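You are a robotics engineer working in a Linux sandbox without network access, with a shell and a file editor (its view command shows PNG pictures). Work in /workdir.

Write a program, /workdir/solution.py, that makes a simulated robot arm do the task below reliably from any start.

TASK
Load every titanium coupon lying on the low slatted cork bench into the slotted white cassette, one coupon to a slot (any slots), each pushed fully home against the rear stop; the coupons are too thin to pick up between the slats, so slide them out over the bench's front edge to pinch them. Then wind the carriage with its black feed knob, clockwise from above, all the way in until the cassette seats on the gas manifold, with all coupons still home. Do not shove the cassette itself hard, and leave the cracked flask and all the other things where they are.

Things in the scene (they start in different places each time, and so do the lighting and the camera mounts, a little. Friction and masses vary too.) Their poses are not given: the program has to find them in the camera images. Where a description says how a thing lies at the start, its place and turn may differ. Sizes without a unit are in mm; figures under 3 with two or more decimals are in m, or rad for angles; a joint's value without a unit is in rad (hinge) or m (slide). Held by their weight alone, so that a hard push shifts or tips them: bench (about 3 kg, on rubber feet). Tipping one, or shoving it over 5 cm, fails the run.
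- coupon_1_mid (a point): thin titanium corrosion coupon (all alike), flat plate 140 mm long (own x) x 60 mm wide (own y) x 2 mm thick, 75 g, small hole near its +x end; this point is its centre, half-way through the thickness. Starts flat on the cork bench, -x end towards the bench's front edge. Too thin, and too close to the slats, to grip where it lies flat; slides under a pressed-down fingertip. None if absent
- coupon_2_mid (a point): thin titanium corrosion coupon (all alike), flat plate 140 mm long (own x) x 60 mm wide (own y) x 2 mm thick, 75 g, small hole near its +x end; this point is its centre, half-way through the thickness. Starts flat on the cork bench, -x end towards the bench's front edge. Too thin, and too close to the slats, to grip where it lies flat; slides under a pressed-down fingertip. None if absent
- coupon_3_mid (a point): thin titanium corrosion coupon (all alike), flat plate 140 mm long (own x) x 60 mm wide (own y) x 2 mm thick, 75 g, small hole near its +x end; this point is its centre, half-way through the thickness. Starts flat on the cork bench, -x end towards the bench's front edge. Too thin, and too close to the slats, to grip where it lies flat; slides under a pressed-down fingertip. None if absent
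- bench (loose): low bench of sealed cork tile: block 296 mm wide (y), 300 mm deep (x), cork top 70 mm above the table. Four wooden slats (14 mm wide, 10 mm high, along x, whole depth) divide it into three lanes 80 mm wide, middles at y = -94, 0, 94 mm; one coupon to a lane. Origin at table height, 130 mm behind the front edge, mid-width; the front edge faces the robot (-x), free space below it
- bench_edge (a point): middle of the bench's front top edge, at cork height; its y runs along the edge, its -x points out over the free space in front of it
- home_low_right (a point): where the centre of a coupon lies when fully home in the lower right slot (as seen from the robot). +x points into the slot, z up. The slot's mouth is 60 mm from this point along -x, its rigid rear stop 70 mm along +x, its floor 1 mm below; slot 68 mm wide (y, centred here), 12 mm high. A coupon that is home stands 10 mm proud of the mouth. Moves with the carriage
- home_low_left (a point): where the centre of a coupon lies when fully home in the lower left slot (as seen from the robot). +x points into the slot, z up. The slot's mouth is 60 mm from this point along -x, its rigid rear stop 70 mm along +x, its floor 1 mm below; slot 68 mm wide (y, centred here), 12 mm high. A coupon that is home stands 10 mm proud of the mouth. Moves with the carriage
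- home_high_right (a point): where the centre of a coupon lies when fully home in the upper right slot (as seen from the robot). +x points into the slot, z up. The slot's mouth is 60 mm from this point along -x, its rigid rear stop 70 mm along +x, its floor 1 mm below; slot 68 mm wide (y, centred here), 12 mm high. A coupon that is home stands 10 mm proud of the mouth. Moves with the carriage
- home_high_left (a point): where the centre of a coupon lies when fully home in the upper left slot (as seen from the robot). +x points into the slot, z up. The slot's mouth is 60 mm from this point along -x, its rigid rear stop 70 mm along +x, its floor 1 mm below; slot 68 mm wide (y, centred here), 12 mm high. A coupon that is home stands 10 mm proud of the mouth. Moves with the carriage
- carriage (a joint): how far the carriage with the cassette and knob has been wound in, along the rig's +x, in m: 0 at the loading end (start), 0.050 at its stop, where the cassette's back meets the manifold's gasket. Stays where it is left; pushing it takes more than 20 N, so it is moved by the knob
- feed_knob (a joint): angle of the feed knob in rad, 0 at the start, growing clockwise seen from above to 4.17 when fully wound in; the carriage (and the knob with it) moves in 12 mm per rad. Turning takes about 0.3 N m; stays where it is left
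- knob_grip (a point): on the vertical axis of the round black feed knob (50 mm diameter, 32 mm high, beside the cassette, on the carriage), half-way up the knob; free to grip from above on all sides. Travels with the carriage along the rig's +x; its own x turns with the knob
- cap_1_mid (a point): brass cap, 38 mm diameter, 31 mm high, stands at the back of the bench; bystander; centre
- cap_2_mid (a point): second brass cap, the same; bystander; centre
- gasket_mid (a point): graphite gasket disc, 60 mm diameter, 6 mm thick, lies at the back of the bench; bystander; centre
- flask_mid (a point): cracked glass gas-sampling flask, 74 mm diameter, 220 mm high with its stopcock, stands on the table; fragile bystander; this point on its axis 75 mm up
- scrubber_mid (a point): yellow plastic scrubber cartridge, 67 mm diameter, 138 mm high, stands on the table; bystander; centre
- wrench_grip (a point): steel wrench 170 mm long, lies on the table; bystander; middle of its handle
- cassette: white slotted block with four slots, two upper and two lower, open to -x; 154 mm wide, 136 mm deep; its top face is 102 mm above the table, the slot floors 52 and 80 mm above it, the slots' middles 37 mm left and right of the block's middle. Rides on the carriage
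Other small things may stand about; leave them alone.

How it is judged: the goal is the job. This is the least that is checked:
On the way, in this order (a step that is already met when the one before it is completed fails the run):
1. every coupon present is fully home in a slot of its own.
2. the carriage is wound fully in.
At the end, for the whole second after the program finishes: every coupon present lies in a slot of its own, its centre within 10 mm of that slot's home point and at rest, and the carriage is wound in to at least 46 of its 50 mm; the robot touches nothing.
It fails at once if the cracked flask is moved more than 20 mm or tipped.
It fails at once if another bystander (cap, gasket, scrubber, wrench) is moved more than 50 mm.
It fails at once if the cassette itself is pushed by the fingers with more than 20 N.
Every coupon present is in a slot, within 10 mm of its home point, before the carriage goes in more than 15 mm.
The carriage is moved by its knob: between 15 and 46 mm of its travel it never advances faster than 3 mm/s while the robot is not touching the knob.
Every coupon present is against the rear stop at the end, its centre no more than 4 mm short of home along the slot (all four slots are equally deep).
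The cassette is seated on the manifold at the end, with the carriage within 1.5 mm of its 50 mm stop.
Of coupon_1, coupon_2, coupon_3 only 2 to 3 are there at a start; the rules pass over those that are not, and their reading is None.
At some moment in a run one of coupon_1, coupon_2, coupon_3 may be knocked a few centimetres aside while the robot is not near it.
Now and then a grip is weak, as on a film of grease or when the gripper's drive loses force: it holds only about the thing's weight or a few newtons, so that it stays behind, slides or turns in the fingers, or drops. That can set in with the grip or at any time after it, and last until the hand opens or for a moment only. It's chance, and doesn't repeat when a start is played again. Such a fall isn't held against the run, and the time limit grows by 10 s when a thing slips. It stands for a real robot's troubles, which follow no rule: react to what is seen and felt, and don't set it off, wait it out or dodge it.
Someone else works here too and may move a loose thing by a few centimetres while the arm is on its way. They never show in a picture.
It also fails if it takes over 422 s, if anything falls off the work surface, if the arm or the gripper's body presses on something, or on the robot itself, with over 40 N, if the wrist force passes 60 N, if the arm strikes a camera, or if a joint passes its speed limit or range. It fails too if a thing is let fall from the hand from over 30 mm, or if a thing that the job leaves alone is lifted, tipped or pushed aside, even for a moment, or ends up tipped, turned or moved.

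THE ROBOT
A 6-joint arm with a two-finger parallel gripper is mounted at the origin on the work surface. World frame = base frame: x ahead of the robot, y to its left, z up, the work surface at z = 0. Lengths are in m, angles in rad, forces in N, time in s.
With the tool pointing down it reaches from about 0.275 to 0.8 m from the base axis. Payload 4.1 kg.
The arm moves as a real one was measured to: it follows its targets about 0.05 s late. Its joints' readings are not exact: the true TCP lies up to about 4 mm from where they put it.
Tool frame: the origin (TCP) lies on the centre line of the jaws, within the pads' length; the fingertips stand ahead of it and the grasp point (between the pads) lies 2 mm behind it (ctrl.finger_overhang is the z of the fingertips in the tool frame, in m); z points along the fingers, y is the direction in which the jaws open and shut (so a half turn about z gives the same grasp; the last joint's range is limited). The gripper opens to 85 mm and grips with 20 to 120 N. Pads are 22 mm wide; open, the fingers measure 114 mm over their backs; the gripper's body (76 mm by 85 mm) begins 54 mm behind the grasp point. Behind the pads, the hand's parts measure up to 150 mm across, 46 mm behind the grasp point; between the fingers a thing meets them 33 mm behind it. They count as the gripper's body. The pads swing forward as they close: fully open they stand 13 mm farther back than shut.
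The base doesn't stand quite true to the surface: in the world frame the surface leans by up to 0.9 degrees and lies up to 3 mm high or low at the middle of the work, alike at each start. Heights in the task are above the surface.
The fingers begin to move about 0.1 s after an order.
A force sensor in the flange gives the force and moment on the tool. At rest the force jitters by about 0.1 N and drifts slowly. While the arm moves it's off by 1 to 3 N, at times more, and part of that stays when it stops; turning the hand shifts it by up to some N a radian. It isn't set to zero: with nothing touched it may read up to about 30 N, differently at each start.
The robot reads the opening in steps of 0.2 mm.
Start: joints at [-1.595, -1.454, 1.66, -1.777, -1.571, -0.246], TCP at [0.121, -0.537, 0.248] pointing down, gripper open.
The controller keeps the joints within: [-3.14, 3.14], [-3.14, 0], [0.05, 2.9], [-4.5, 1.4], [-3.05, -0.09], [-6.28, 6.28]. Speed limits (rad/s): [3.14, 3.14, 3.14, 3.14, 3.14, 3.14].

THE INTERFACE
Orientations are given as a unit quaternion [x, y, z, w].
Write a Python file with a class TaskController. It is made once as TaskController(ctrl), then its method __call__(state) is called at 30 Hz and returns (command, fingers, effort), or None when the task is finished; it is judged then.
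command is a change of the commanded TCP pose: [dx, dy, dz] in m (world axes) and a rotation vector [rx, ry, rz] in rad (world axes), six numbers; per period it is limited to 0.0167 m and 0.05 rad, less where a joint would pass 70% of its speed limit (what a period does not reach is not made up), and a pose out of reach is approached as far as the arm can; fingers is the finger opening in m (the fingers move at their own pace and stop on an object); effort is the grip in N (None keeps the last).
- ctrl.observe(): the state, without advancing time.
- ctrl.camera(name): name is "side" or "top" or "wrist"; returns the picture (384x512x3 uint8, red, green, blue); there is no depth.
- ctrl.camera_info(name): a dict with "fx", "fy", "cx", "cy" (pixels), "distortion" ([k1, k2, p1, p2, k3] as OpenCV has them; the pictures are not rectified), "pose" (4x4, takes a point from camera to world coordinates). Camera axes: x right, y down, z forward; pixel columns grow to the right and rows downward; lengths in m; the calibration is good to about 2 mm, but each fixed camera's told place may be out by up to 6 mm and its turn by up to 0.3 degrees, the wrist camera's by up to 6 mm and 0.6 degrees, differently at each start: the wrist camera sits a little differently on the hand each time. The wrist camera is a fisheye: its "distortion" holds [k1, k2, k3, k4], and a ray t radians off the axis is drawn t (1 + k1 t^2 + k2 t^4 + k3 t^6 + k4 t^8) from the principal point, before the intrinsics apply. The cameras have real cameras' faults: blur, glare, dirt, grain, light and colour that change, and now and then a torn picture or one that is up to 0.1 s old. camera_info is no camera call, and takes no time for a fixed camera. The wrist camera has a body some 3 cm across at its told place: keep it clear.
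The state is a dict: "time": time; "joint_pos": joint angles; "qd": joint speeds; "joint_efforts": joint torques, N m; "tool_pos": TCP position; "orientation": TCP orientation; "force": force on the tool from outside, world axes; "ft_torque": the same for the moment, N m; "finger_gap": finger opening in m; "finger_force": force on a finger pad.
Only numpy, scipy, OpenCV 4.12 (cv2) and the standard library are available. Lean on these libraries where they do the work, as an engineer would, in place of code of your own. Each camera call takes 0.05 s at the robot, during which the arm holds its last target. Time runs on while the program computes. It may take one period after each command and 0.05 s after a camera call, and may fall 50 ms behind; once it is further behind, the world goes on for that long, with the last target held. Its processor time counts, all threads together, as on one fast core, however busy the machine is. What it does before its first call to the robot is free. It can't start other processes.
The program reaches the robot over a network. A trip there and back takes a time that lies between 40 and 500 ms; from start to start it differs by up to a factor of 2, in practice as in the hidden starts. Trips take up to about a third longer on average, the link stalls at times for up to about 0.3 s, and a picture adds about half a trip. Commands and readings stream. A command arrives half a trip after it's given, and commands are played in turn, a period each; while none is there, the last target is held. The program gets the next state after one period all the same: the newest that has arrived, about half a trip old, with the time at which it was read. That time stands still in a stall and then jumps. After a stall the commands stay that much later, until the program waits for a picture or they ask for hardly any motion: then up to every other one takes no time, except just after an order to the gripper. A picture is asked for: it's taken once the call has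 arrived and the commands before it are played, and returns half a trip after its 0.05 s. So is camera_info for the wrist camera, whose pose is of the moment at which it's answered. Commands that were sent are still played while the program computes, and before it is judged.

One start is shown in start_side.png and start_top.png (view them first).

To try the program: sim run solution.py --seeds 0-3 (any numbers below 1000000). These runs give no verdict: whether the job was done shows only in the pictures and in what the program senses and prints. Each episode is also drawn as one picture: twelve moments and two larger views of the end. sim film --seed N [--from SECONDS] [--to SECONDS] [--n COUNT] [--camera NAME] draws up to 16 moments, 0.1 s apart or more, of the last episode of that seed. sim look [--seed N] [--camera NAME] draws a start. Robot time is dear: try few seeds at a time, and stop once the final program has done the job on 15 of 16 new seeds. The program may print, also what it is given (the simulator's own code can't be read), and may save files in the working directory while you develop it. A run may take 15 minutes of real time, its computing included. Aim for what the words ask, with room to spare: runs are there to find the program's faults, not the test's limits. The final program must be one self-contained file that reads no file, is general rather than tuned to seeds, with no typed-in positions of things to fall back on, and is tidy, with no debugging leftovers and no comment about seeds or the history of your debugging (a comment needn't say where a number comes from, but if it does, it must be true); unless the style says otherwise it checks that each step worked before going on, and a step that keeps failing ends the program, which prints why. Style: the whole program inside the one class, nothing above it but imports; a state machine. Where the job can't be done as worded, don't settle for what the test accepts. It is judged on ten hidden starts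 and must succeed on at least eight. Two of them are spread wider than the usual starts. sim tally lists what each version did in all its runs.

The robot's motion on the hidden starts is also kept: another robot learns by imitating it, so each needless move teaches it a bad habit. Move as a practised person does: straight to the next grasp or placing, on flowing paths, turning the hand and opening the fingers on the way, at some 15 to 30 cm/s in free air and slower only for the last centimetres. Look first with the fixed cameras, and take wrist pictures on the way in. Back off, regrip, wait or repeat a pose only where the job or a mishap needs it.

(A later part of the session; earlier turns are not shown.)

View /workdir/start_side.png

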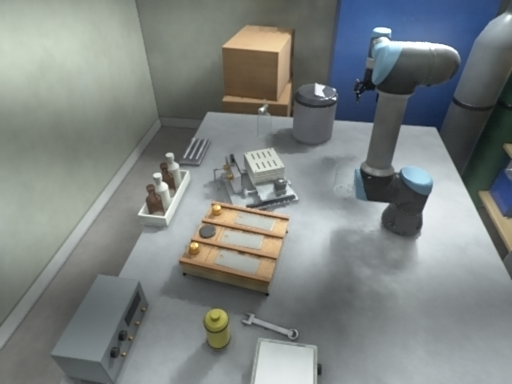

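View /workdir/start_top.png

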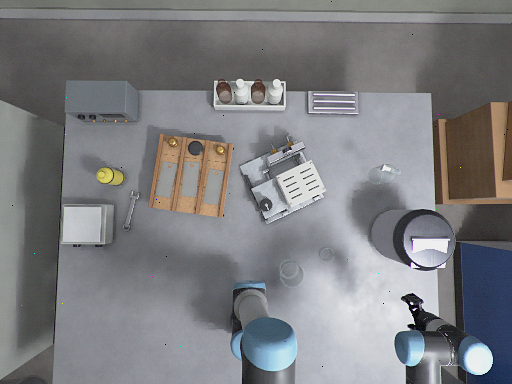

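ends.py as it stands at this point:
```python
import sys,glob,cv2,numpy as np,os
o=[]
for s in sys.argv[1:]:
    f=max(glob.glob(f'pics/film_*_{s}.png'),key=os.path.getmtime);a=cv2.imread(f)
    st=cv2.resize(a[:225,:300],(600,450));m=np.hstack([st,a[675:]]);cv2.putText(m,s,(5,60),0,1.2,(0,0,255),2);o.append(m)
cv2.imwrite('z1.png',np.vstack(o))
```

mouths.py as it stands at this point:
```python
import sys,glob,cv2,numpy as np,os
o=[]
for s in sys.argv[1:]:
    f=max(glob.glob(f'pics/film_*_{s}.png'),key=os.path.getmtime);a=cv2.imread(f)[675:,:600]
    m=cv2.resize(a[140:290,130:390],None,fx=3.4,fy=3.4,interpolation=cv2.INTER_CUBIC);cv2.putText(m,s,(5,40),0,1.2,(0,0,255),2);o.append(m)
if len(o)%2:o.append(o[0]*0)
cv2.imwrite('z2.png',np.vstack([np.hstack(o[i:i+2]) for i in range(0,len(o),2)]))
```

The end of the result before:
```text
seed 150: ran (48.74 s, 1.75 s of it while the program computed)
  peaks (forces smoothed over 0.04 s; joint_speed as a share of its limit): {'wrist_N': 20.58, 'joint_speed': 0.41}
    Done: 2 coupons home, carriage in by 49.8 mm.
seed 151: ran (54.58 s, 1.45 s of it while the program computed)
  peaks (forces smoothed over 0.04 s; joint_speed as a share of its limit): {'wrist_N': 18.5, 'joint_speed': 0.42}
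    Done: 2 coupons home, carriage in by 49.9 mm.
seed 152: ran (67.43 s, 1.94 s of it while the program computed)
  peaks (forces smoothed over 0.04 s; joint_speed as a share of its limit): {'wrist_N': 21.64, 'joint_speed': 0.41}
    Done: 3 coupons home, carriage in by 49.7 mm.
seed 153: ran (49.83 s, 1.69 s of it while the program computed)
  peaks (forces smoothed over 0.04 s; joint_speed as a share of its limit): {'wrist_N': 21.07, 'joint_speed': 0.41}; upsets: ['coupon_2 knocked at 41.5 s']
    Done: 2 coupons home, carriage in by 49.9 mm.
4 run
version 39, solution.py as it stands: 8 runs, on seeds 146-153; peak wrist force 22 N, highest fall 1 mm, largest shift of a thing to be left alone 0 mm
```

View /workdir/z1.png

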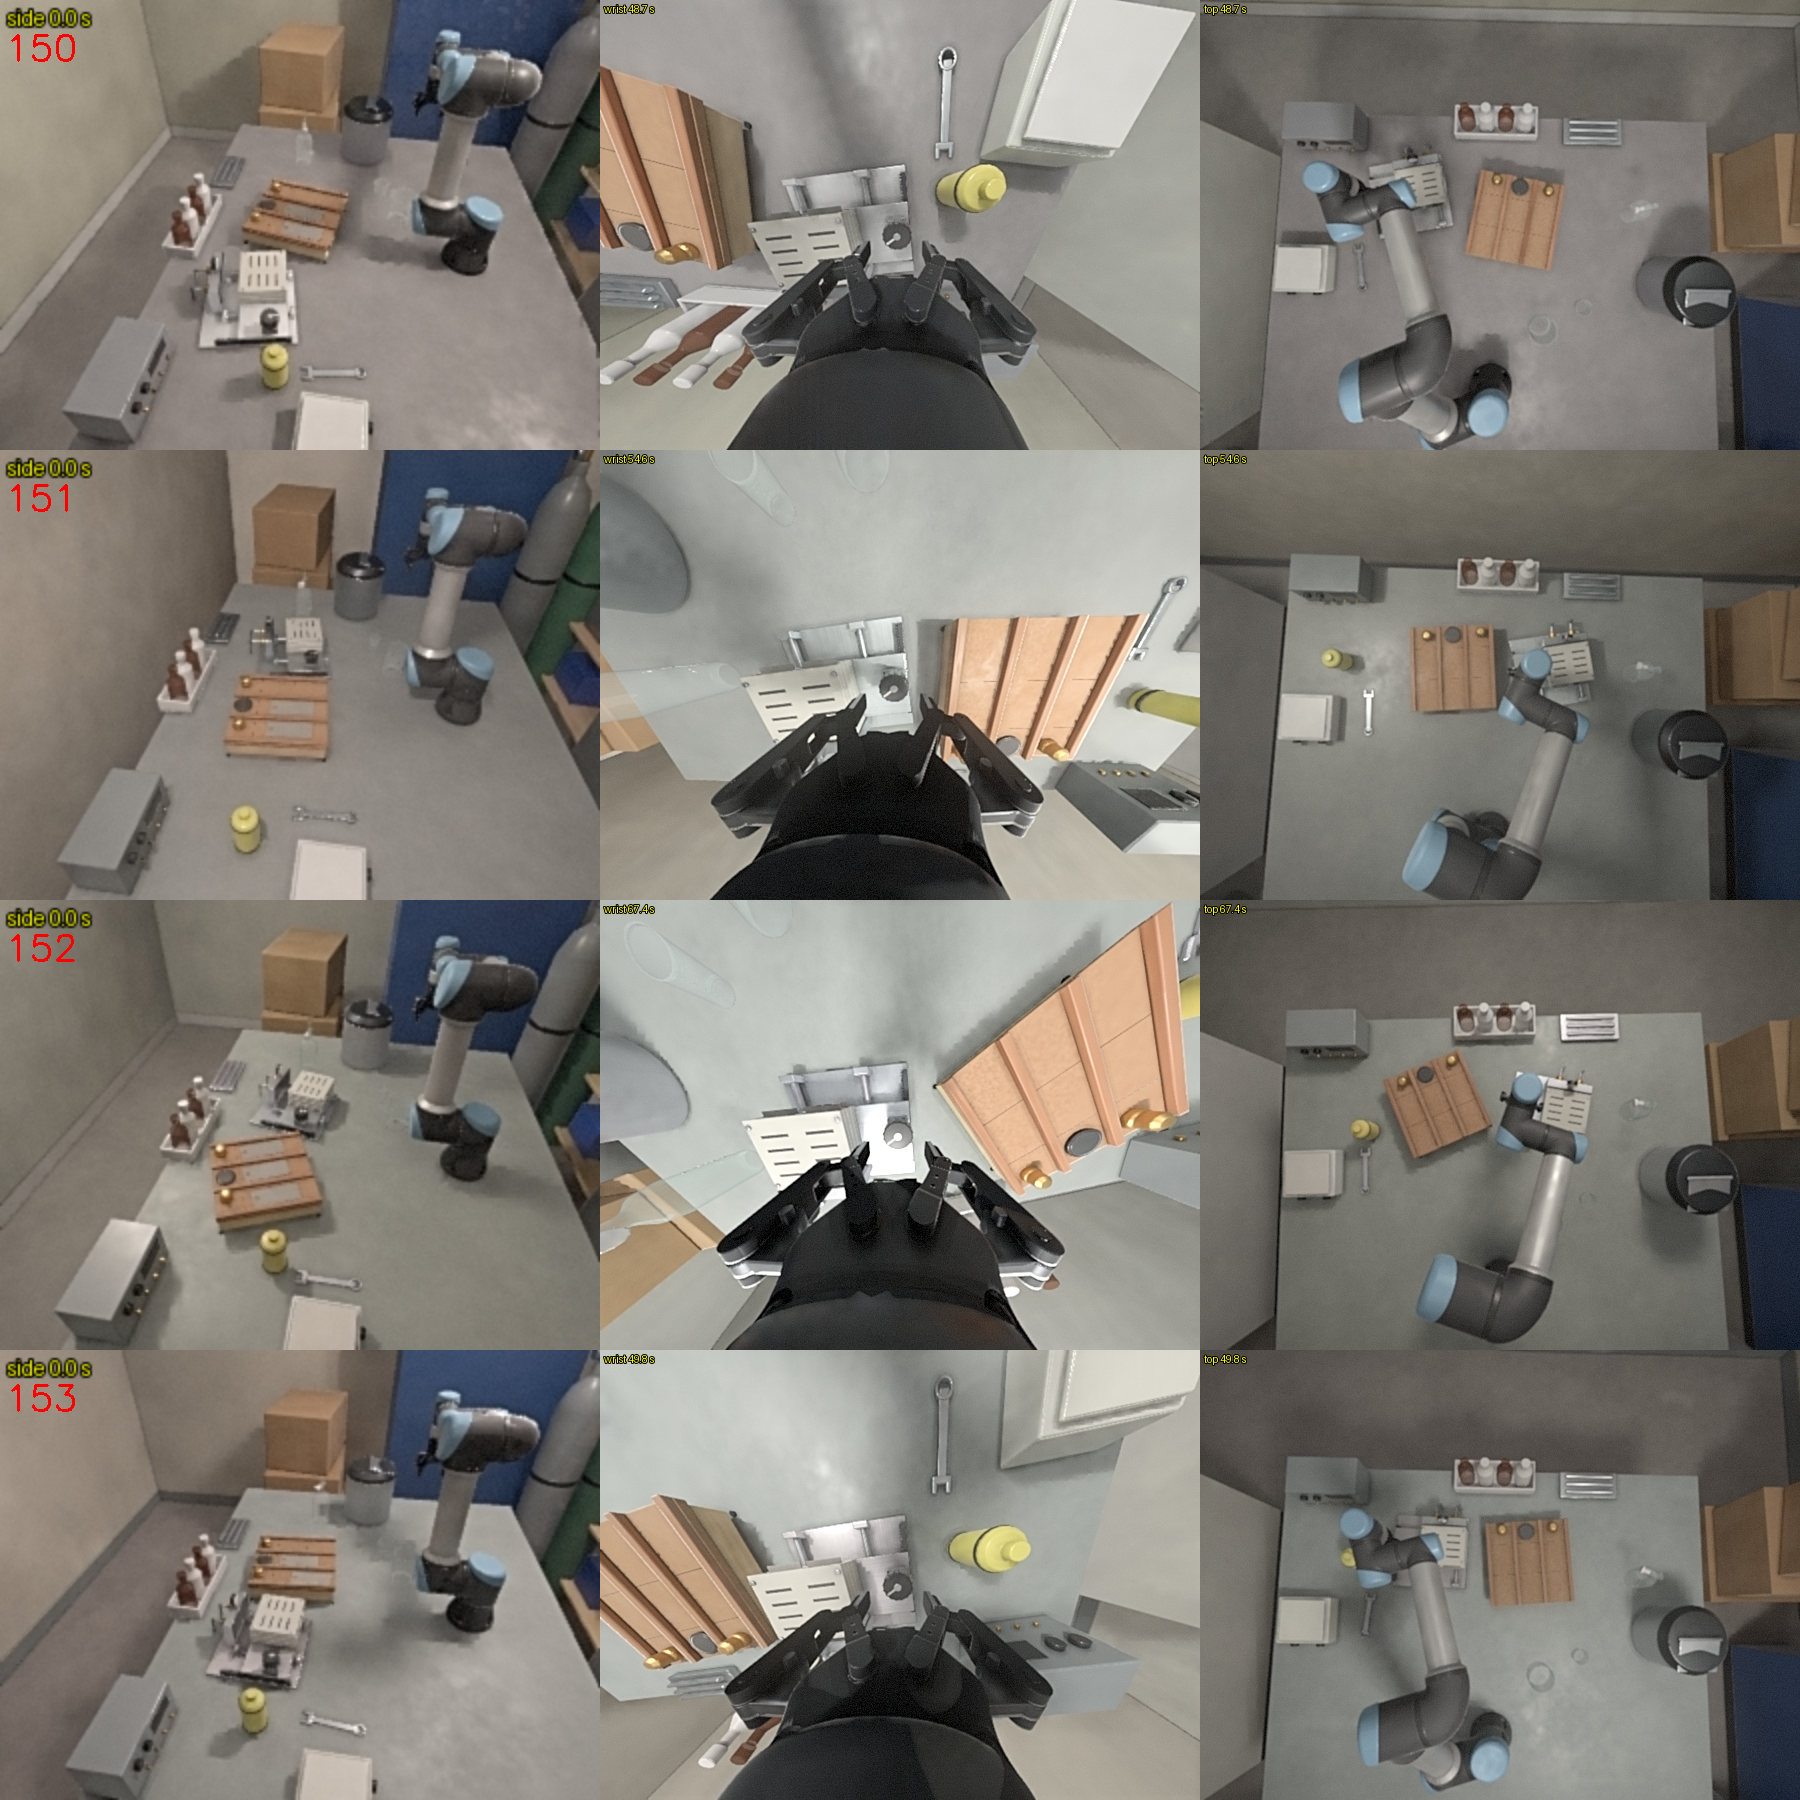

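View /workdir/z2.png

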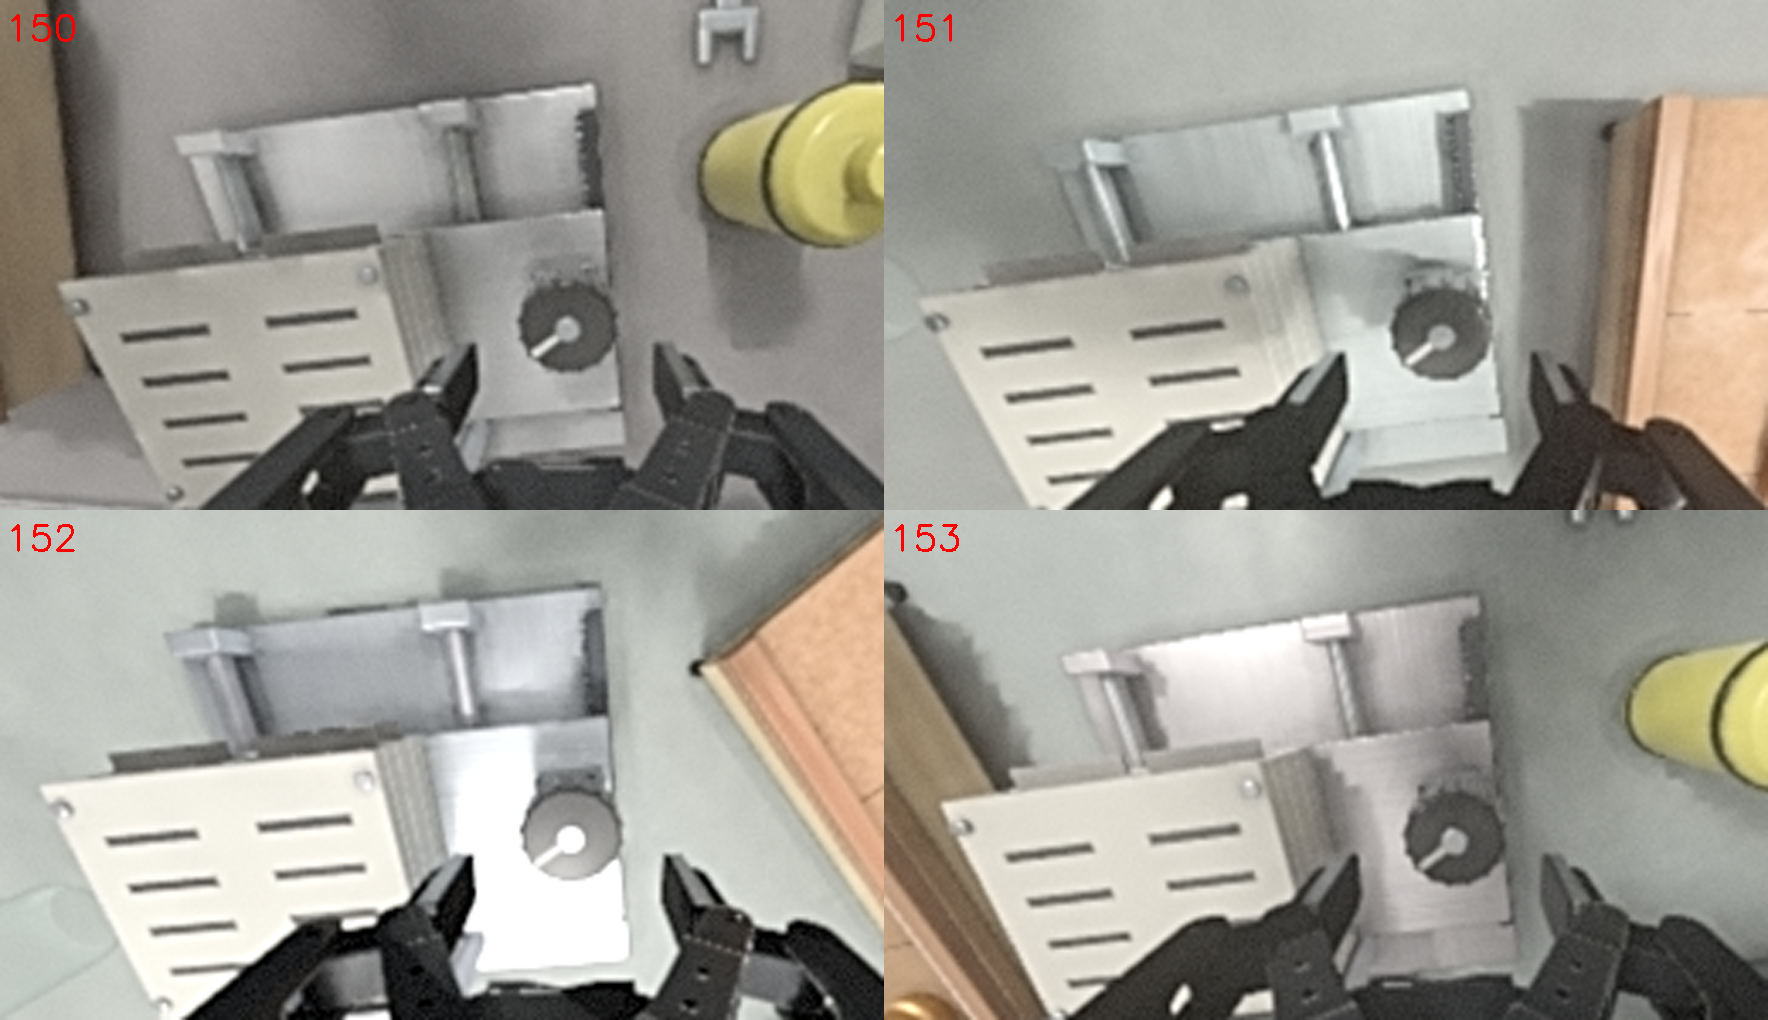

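```bash
cd /workdir && sim run solution.py --seeds 154-157 | grep -v -e drawn -e printed; sim tally | tail -1; python3 ends.py 154 155 156 157; python3 mouths.py 154 155 156 157
```

View /workdir/z1.png

View /workdir/z2.png

```text
seed 154: ran (70.93 s, 1.58 s of it while the program computed)
  peaks (forces smoothed over 0.04 s; joint_speed as a share of its limit): {'wrist_N': 19.38, 'joint_speed': 0.41}
    Done: 3 coupons home, carriage in by 50.0 mm.
seed 155: ran (69.23 s, 1.86 s of it while the program computed)
  peaks (forces smoothed over 0.04 s; joint_speed as a share of its limit): {'wrist_N': 17.77, 'joint_speed': 0.42}
    45.4 s: the coupon slips in the fingers.
    Done: 3 coupons home, carriage in by 49.8 mm.
seed 156: ran (53.51 s, 1.65 s of it while the program computed)
  peaks (forces smoothed over 0.04 s; joint_speed as a share of its limit): {'wrist_N': 19.18, 'joint_speed': 0.41}
    Done: 2 coupons home, carriage in by 50.0 mm.
seed 157: ran (78.43 s, 1.96 s of it while the program computed)
  peaks (forces smoothed over 0.04 s; joint_speed as a share of its limit): {'wrist_N': 21.65, 'joint_speed': 0.42}; upsets: ['coupon_2 knocked at 18.2 s']
    Done: 3 coupons home, carriage in by 50.0 mm.
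4 run
version 39, solution.py as it stands: 12 runs, on seeds 146-157; peak wrist force 22 N, highest fall 1 mm, largest shift of a thing to be left alone 0 mm
```

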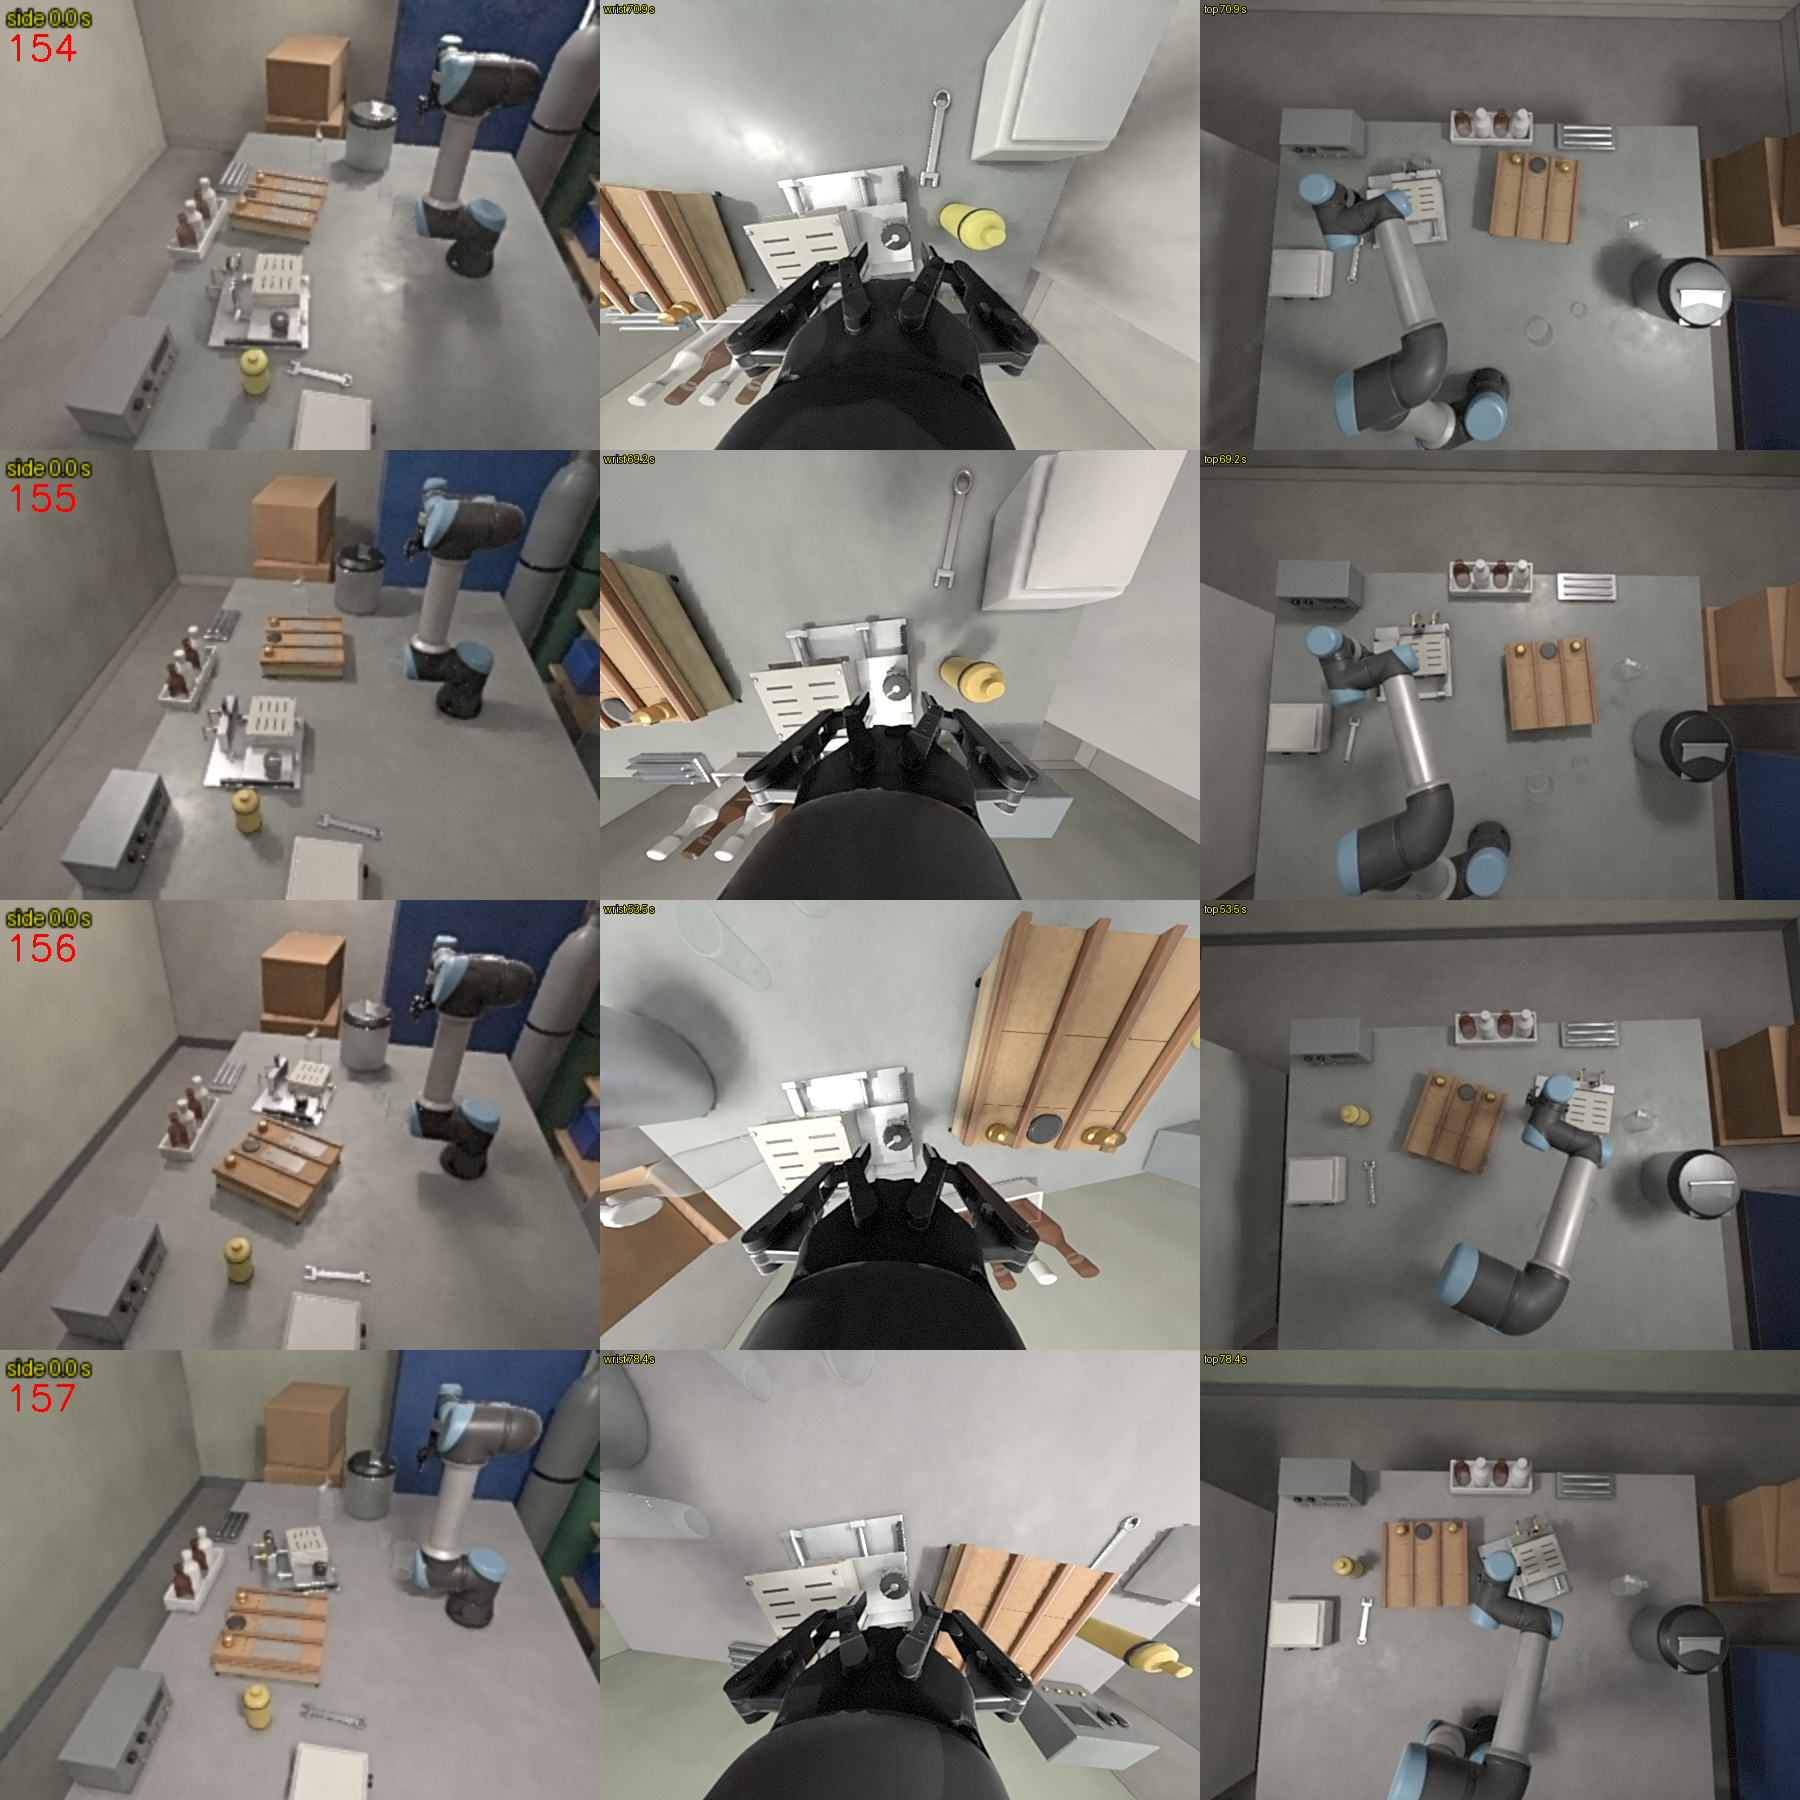

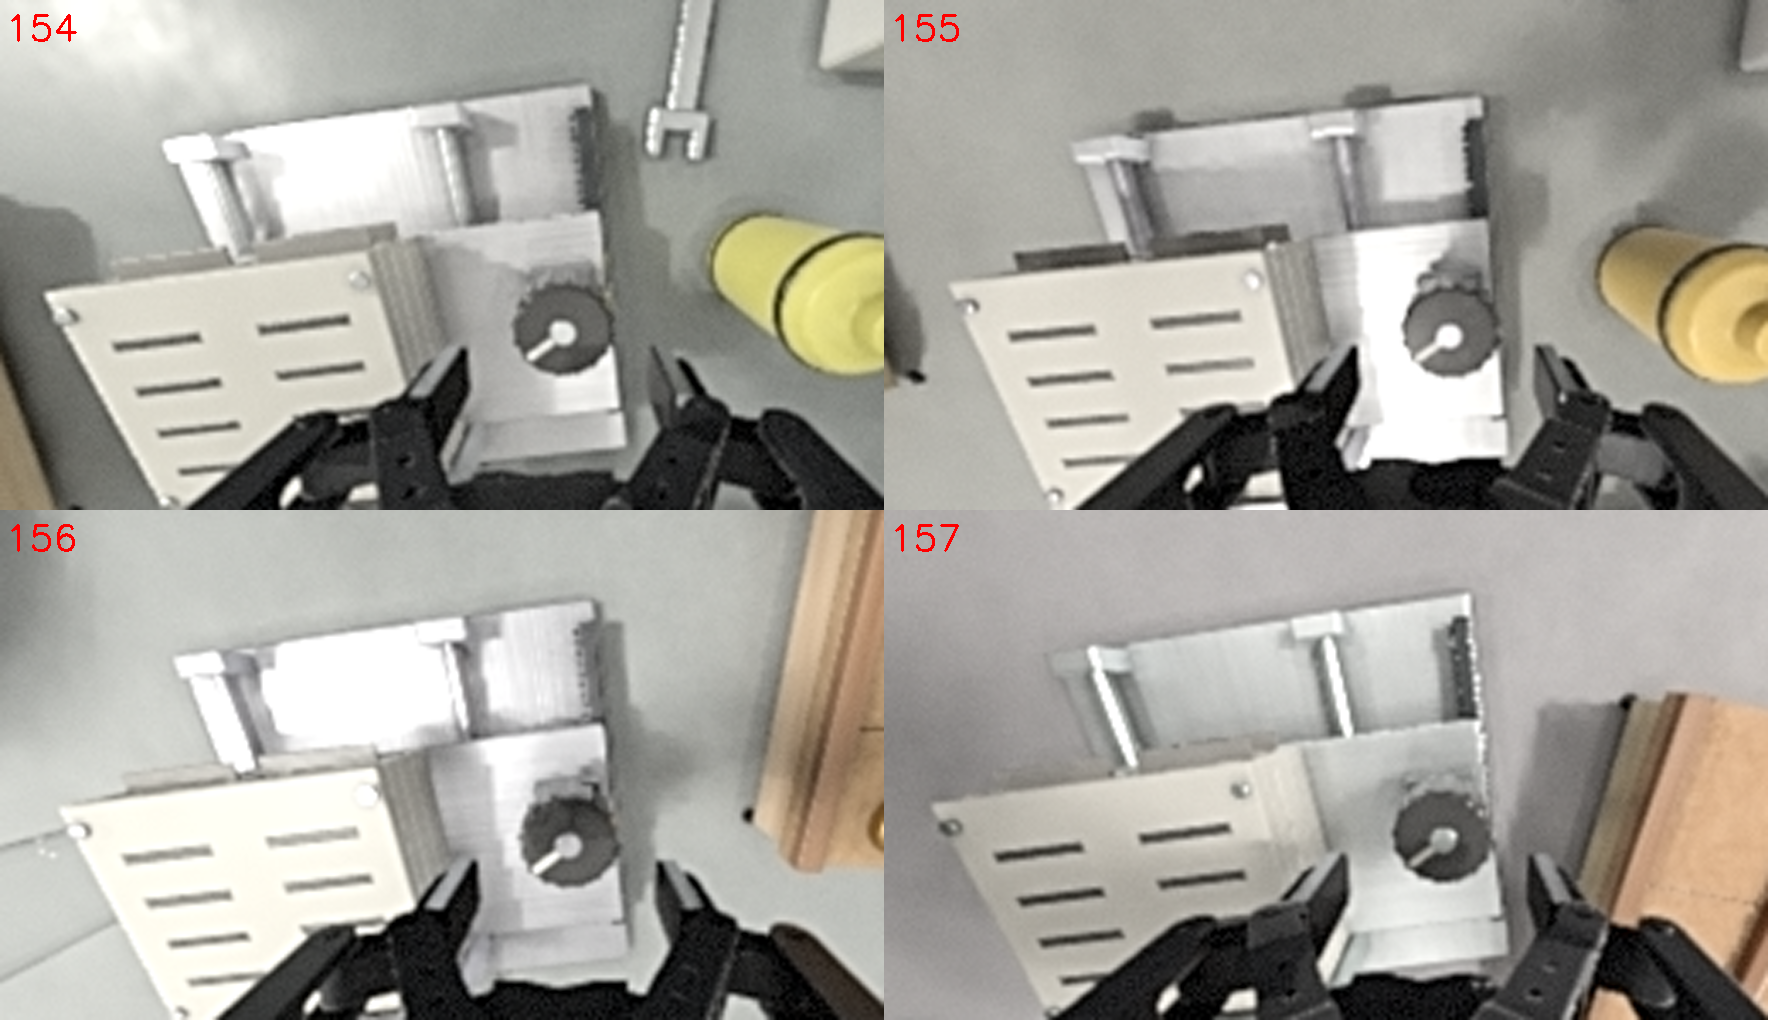

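```bash
cd /workdir && sim run solution.py --seeds 158-161 | grep -v -e drawn -e printed; sim tally | tail -1; python3 ends.py 158 159 160 161; python3 mouths.py 158 159 160 161
```

View /workdir/z1.png

View /workdir/z2.png

```text
seed 158: ran (50.56 s, 1.55 s of it while the program computed)
  peaks (forces smoothed over 0.04 s; joint_speed as a share of its limit): {'wrist_N': 18.53, 'joint_speed': 0.41}; upsets: ['coupon_2 knocked at 18.1 s']
    Done: 2 coupons home, carriage in by 50.0 mm.
seed 159: ran (86.31 s, 1.93 s of it while the program computed)
  peaks (forces smoothed over 0.04 s; joint_speed as a share of its limit): {'wrist_N': 26.19, 'joint_speed': 0.41}; upsets: ['coupon_3 knocked at 38.6 s']
    19.8 s: the coupon catches on the slot.
    59.3 s: the coupon slips in the fingers.
    Done: 3 coupons home, carriage in by 49.8 mm.
seed 160: ran (86.2 s, 1.91 s of it while the program computed)
  peaks (forces smoothed over 0.04 s; joint_speed as a share of its limit): {'wrist_N': 20.29, 'joint_speed': 0.42}
    64.1 s: a coupon does not look home.
    70.2 s: a coupon does not look home.
    Done: 3 coupons home, carriage in by 49.9 mm.
seed 161: ran (87.52 s, 1.99 s of it while the program computed)
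  peaks (forces smoothed over 0.04 s; joint_speed as a share of its limit): {'wrist_N': 18.53, 'joint_speed': 0.41}; upsets: ['coupon_3 knocked at 32.0 s']
    33.9 s: the coupon slips in the fingers.
    38.2 s: the coupon slips in the fingers.
    Done: 3 coupons home, carriage in by 49.7 mm.
4 run
version 39, solution.py as it stands: 16 runs, on seeds 146-161; peak wrist force 26 N, highest fall 2 mm, largest shift of a thing to be left alone 0 mm
```

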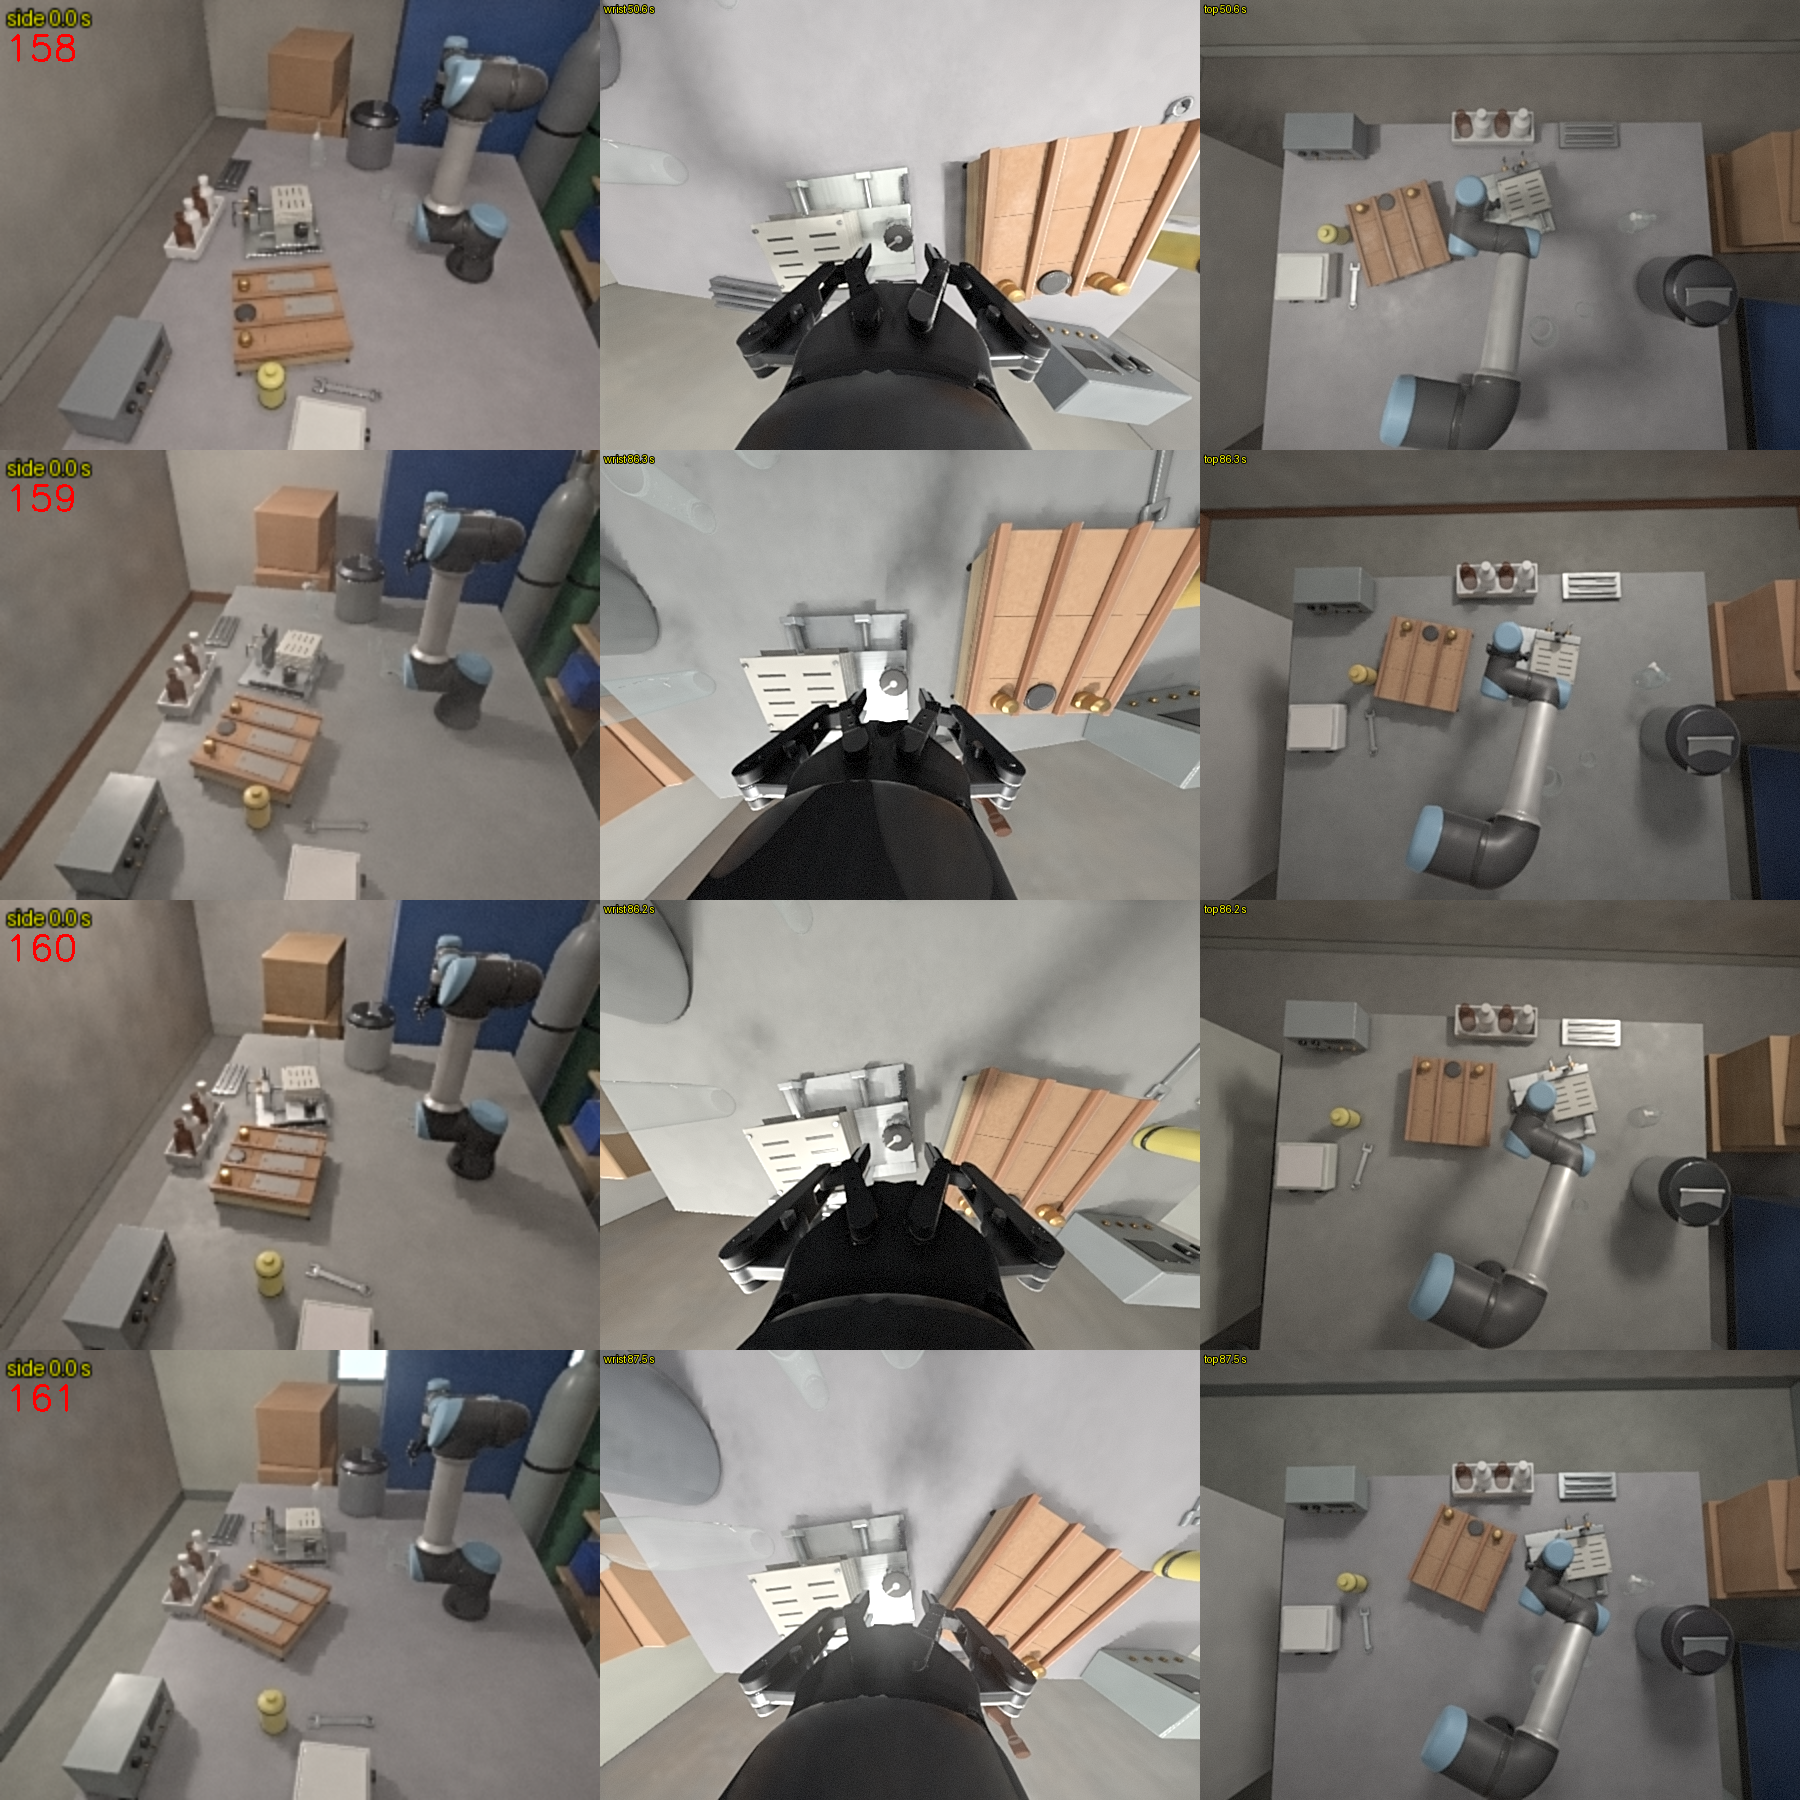

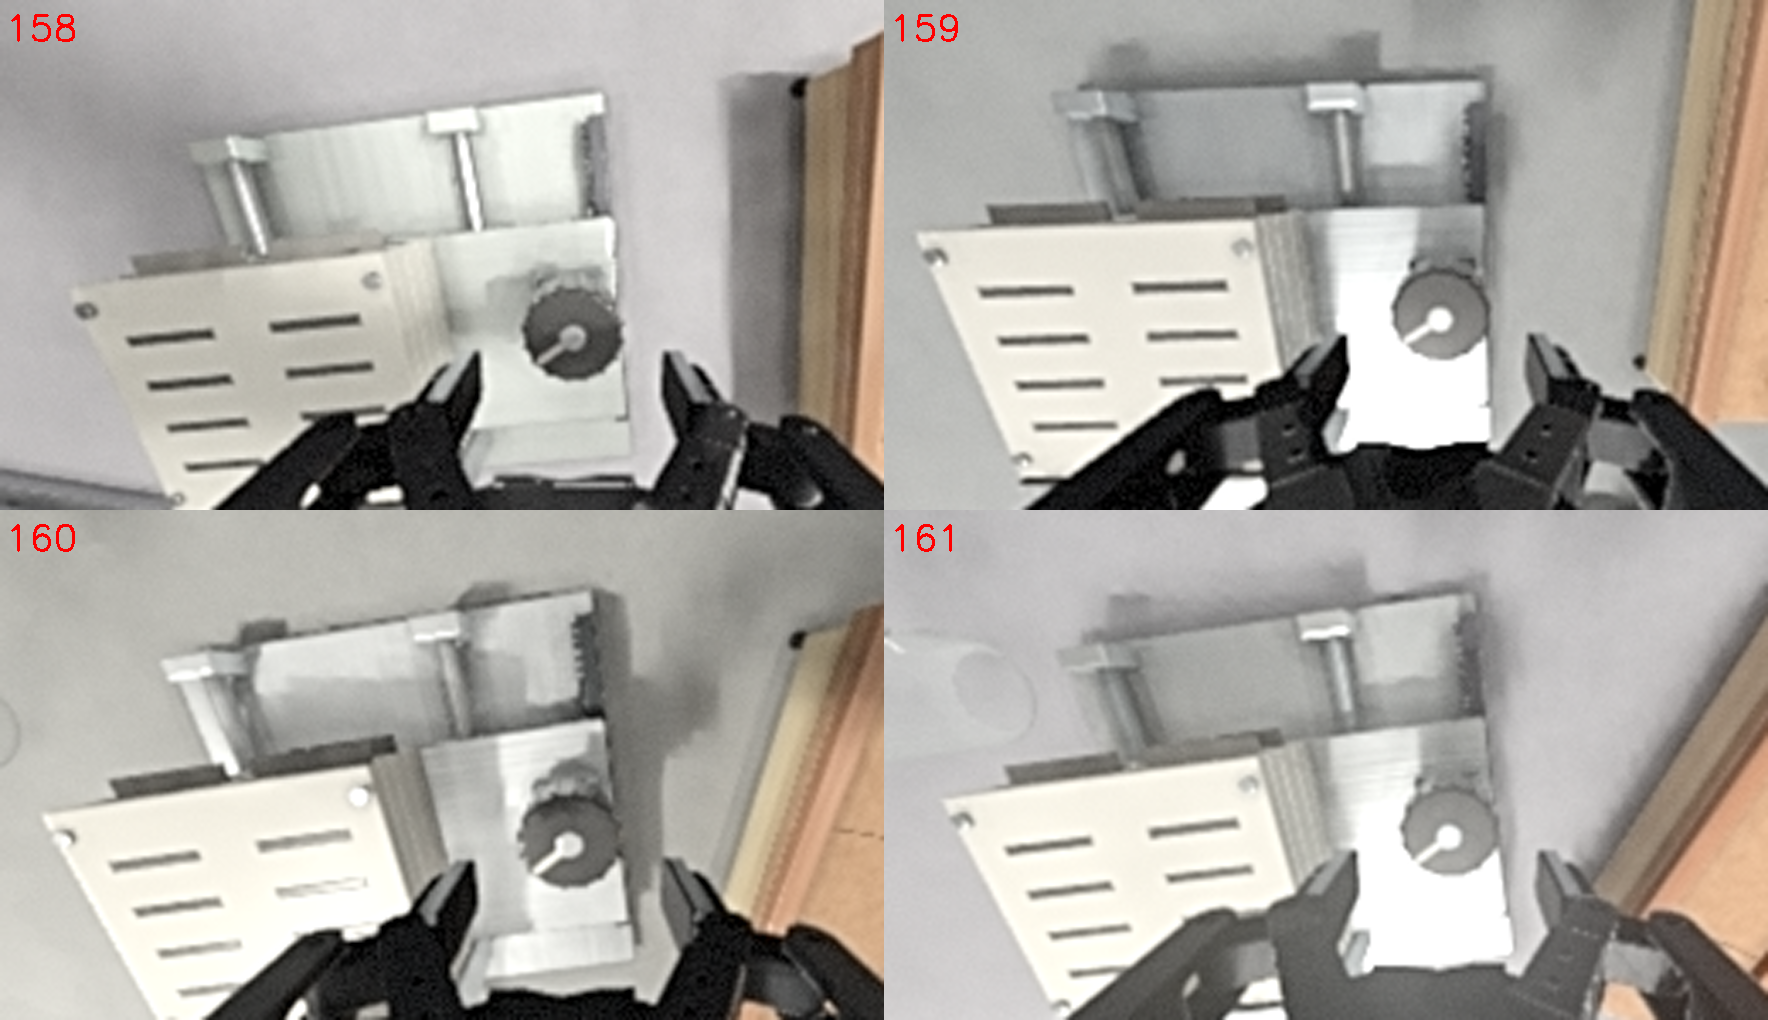

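```bash
cd /workdir && f=$(sim film --seed 159 --from 15.5 --to 22 --n 4 --camera wrist | sed 's/picture: //'); cp $f z1.png; md5sum solution.py; python3 -m pyflakes solution.py 2>&1 | head -3; grep -n -i -e seed -e 'open(' -e debug -e 'print(' solution.py; head -12 solution.py; sim tally | tail -8
```

View /workdir/z1.png

```text
693547f85725c231a8a4e57bc49beed3  solution.py
750:            print(f"Giving up: {why}.")
752:        print(f"{self.now['time']:.1f} s: {why}.")
1040:        print(f"Done: {len(self.loaded)} coupons home, carriage in by {1000 * self.FEED * self.turned:.1f} mm.")
from itertools import product

import cv2
import numpy as np
from scipy import ndimage
from scipy.optimize import least_squares
from scipy.spatial.transform import Rotation


class TaskController:
    """Loads the coupons into the cassette and winds the carriage in.

version 32, solution.py: 5 runs, on seeds 134-137,214; peak wrist force 22 N, highest fall 2 mm, largest shift of a thing to be left alone 0 mm
version 33, dev.py: 2 runs, on seeds 134,137; peak wrist force 37 N, highest fall 1 mm, largest shift of a thing to be left alone 0 mm
version 34, solution.py: 4 runs, on seeds 138-141; peak wrist force 20 N, highest fall 2 mm, largest shift of a thing to be left alone 0 mm
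version 35, dev.py: 1 runs, on seeds 138; peak wrist force 18 N, highest fall 1 mm, largest shift of a thing to be left alone 0 mm
version 36, solution.py: 4 runs, on seeds 142-145; peak wrist force 32 N, highest fall 2 mm, largest shift of a thing to be left alone 0 mm
version 37, dev.py: 1 runs, on seeds 145; peak wrist force 16 N, highest fall 1 mm, largest shift of a thing to be left alone 0 mm
version 38, dev.py: 1 runs, on seeds 144; peak wrist force 26 N, highest fall 1 mm, largest shift of a thing to be left alone 0 mm
version 39, solution.py as it stands: 16 runs, on seeds 146-161; peak wrist force 26 N, highest fall 2 mm, largest shift of a thing to be left alone 0 mm
```

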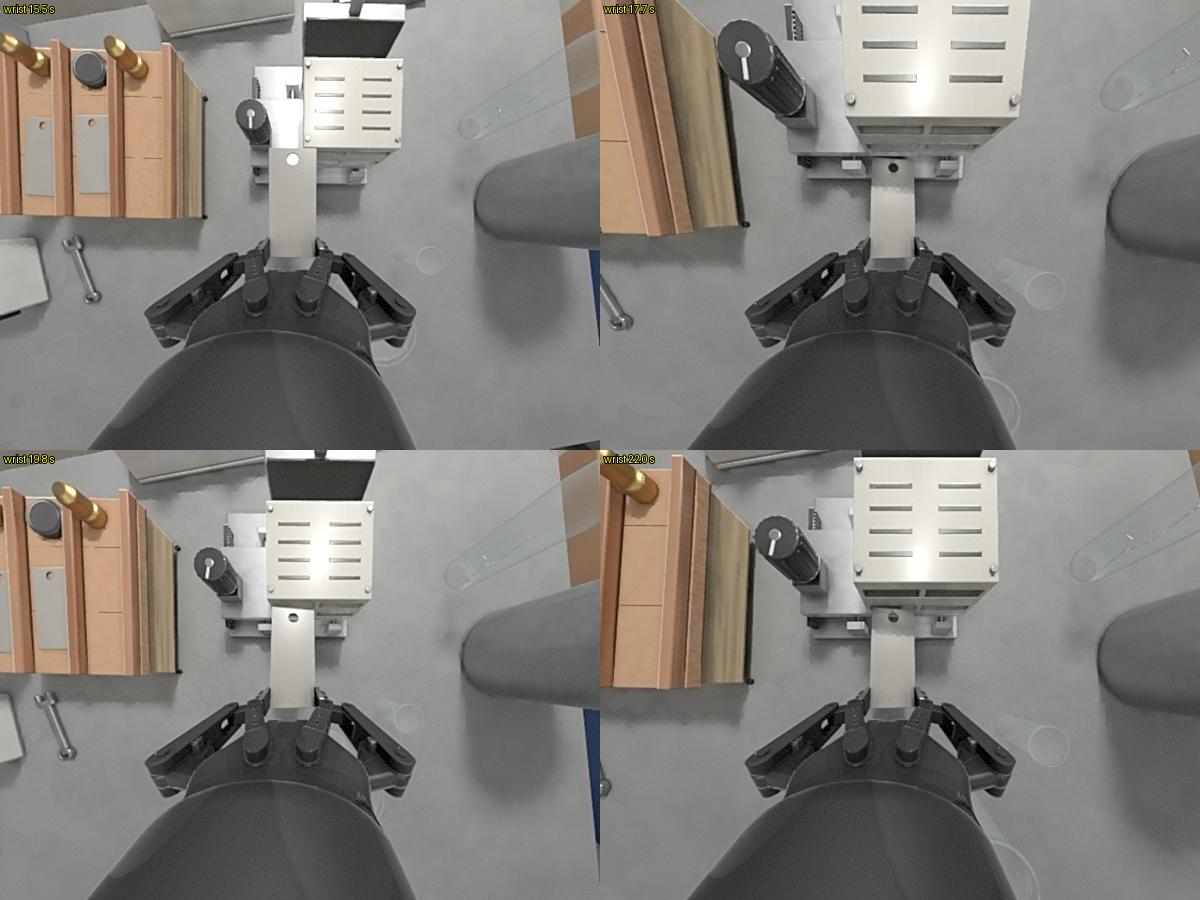

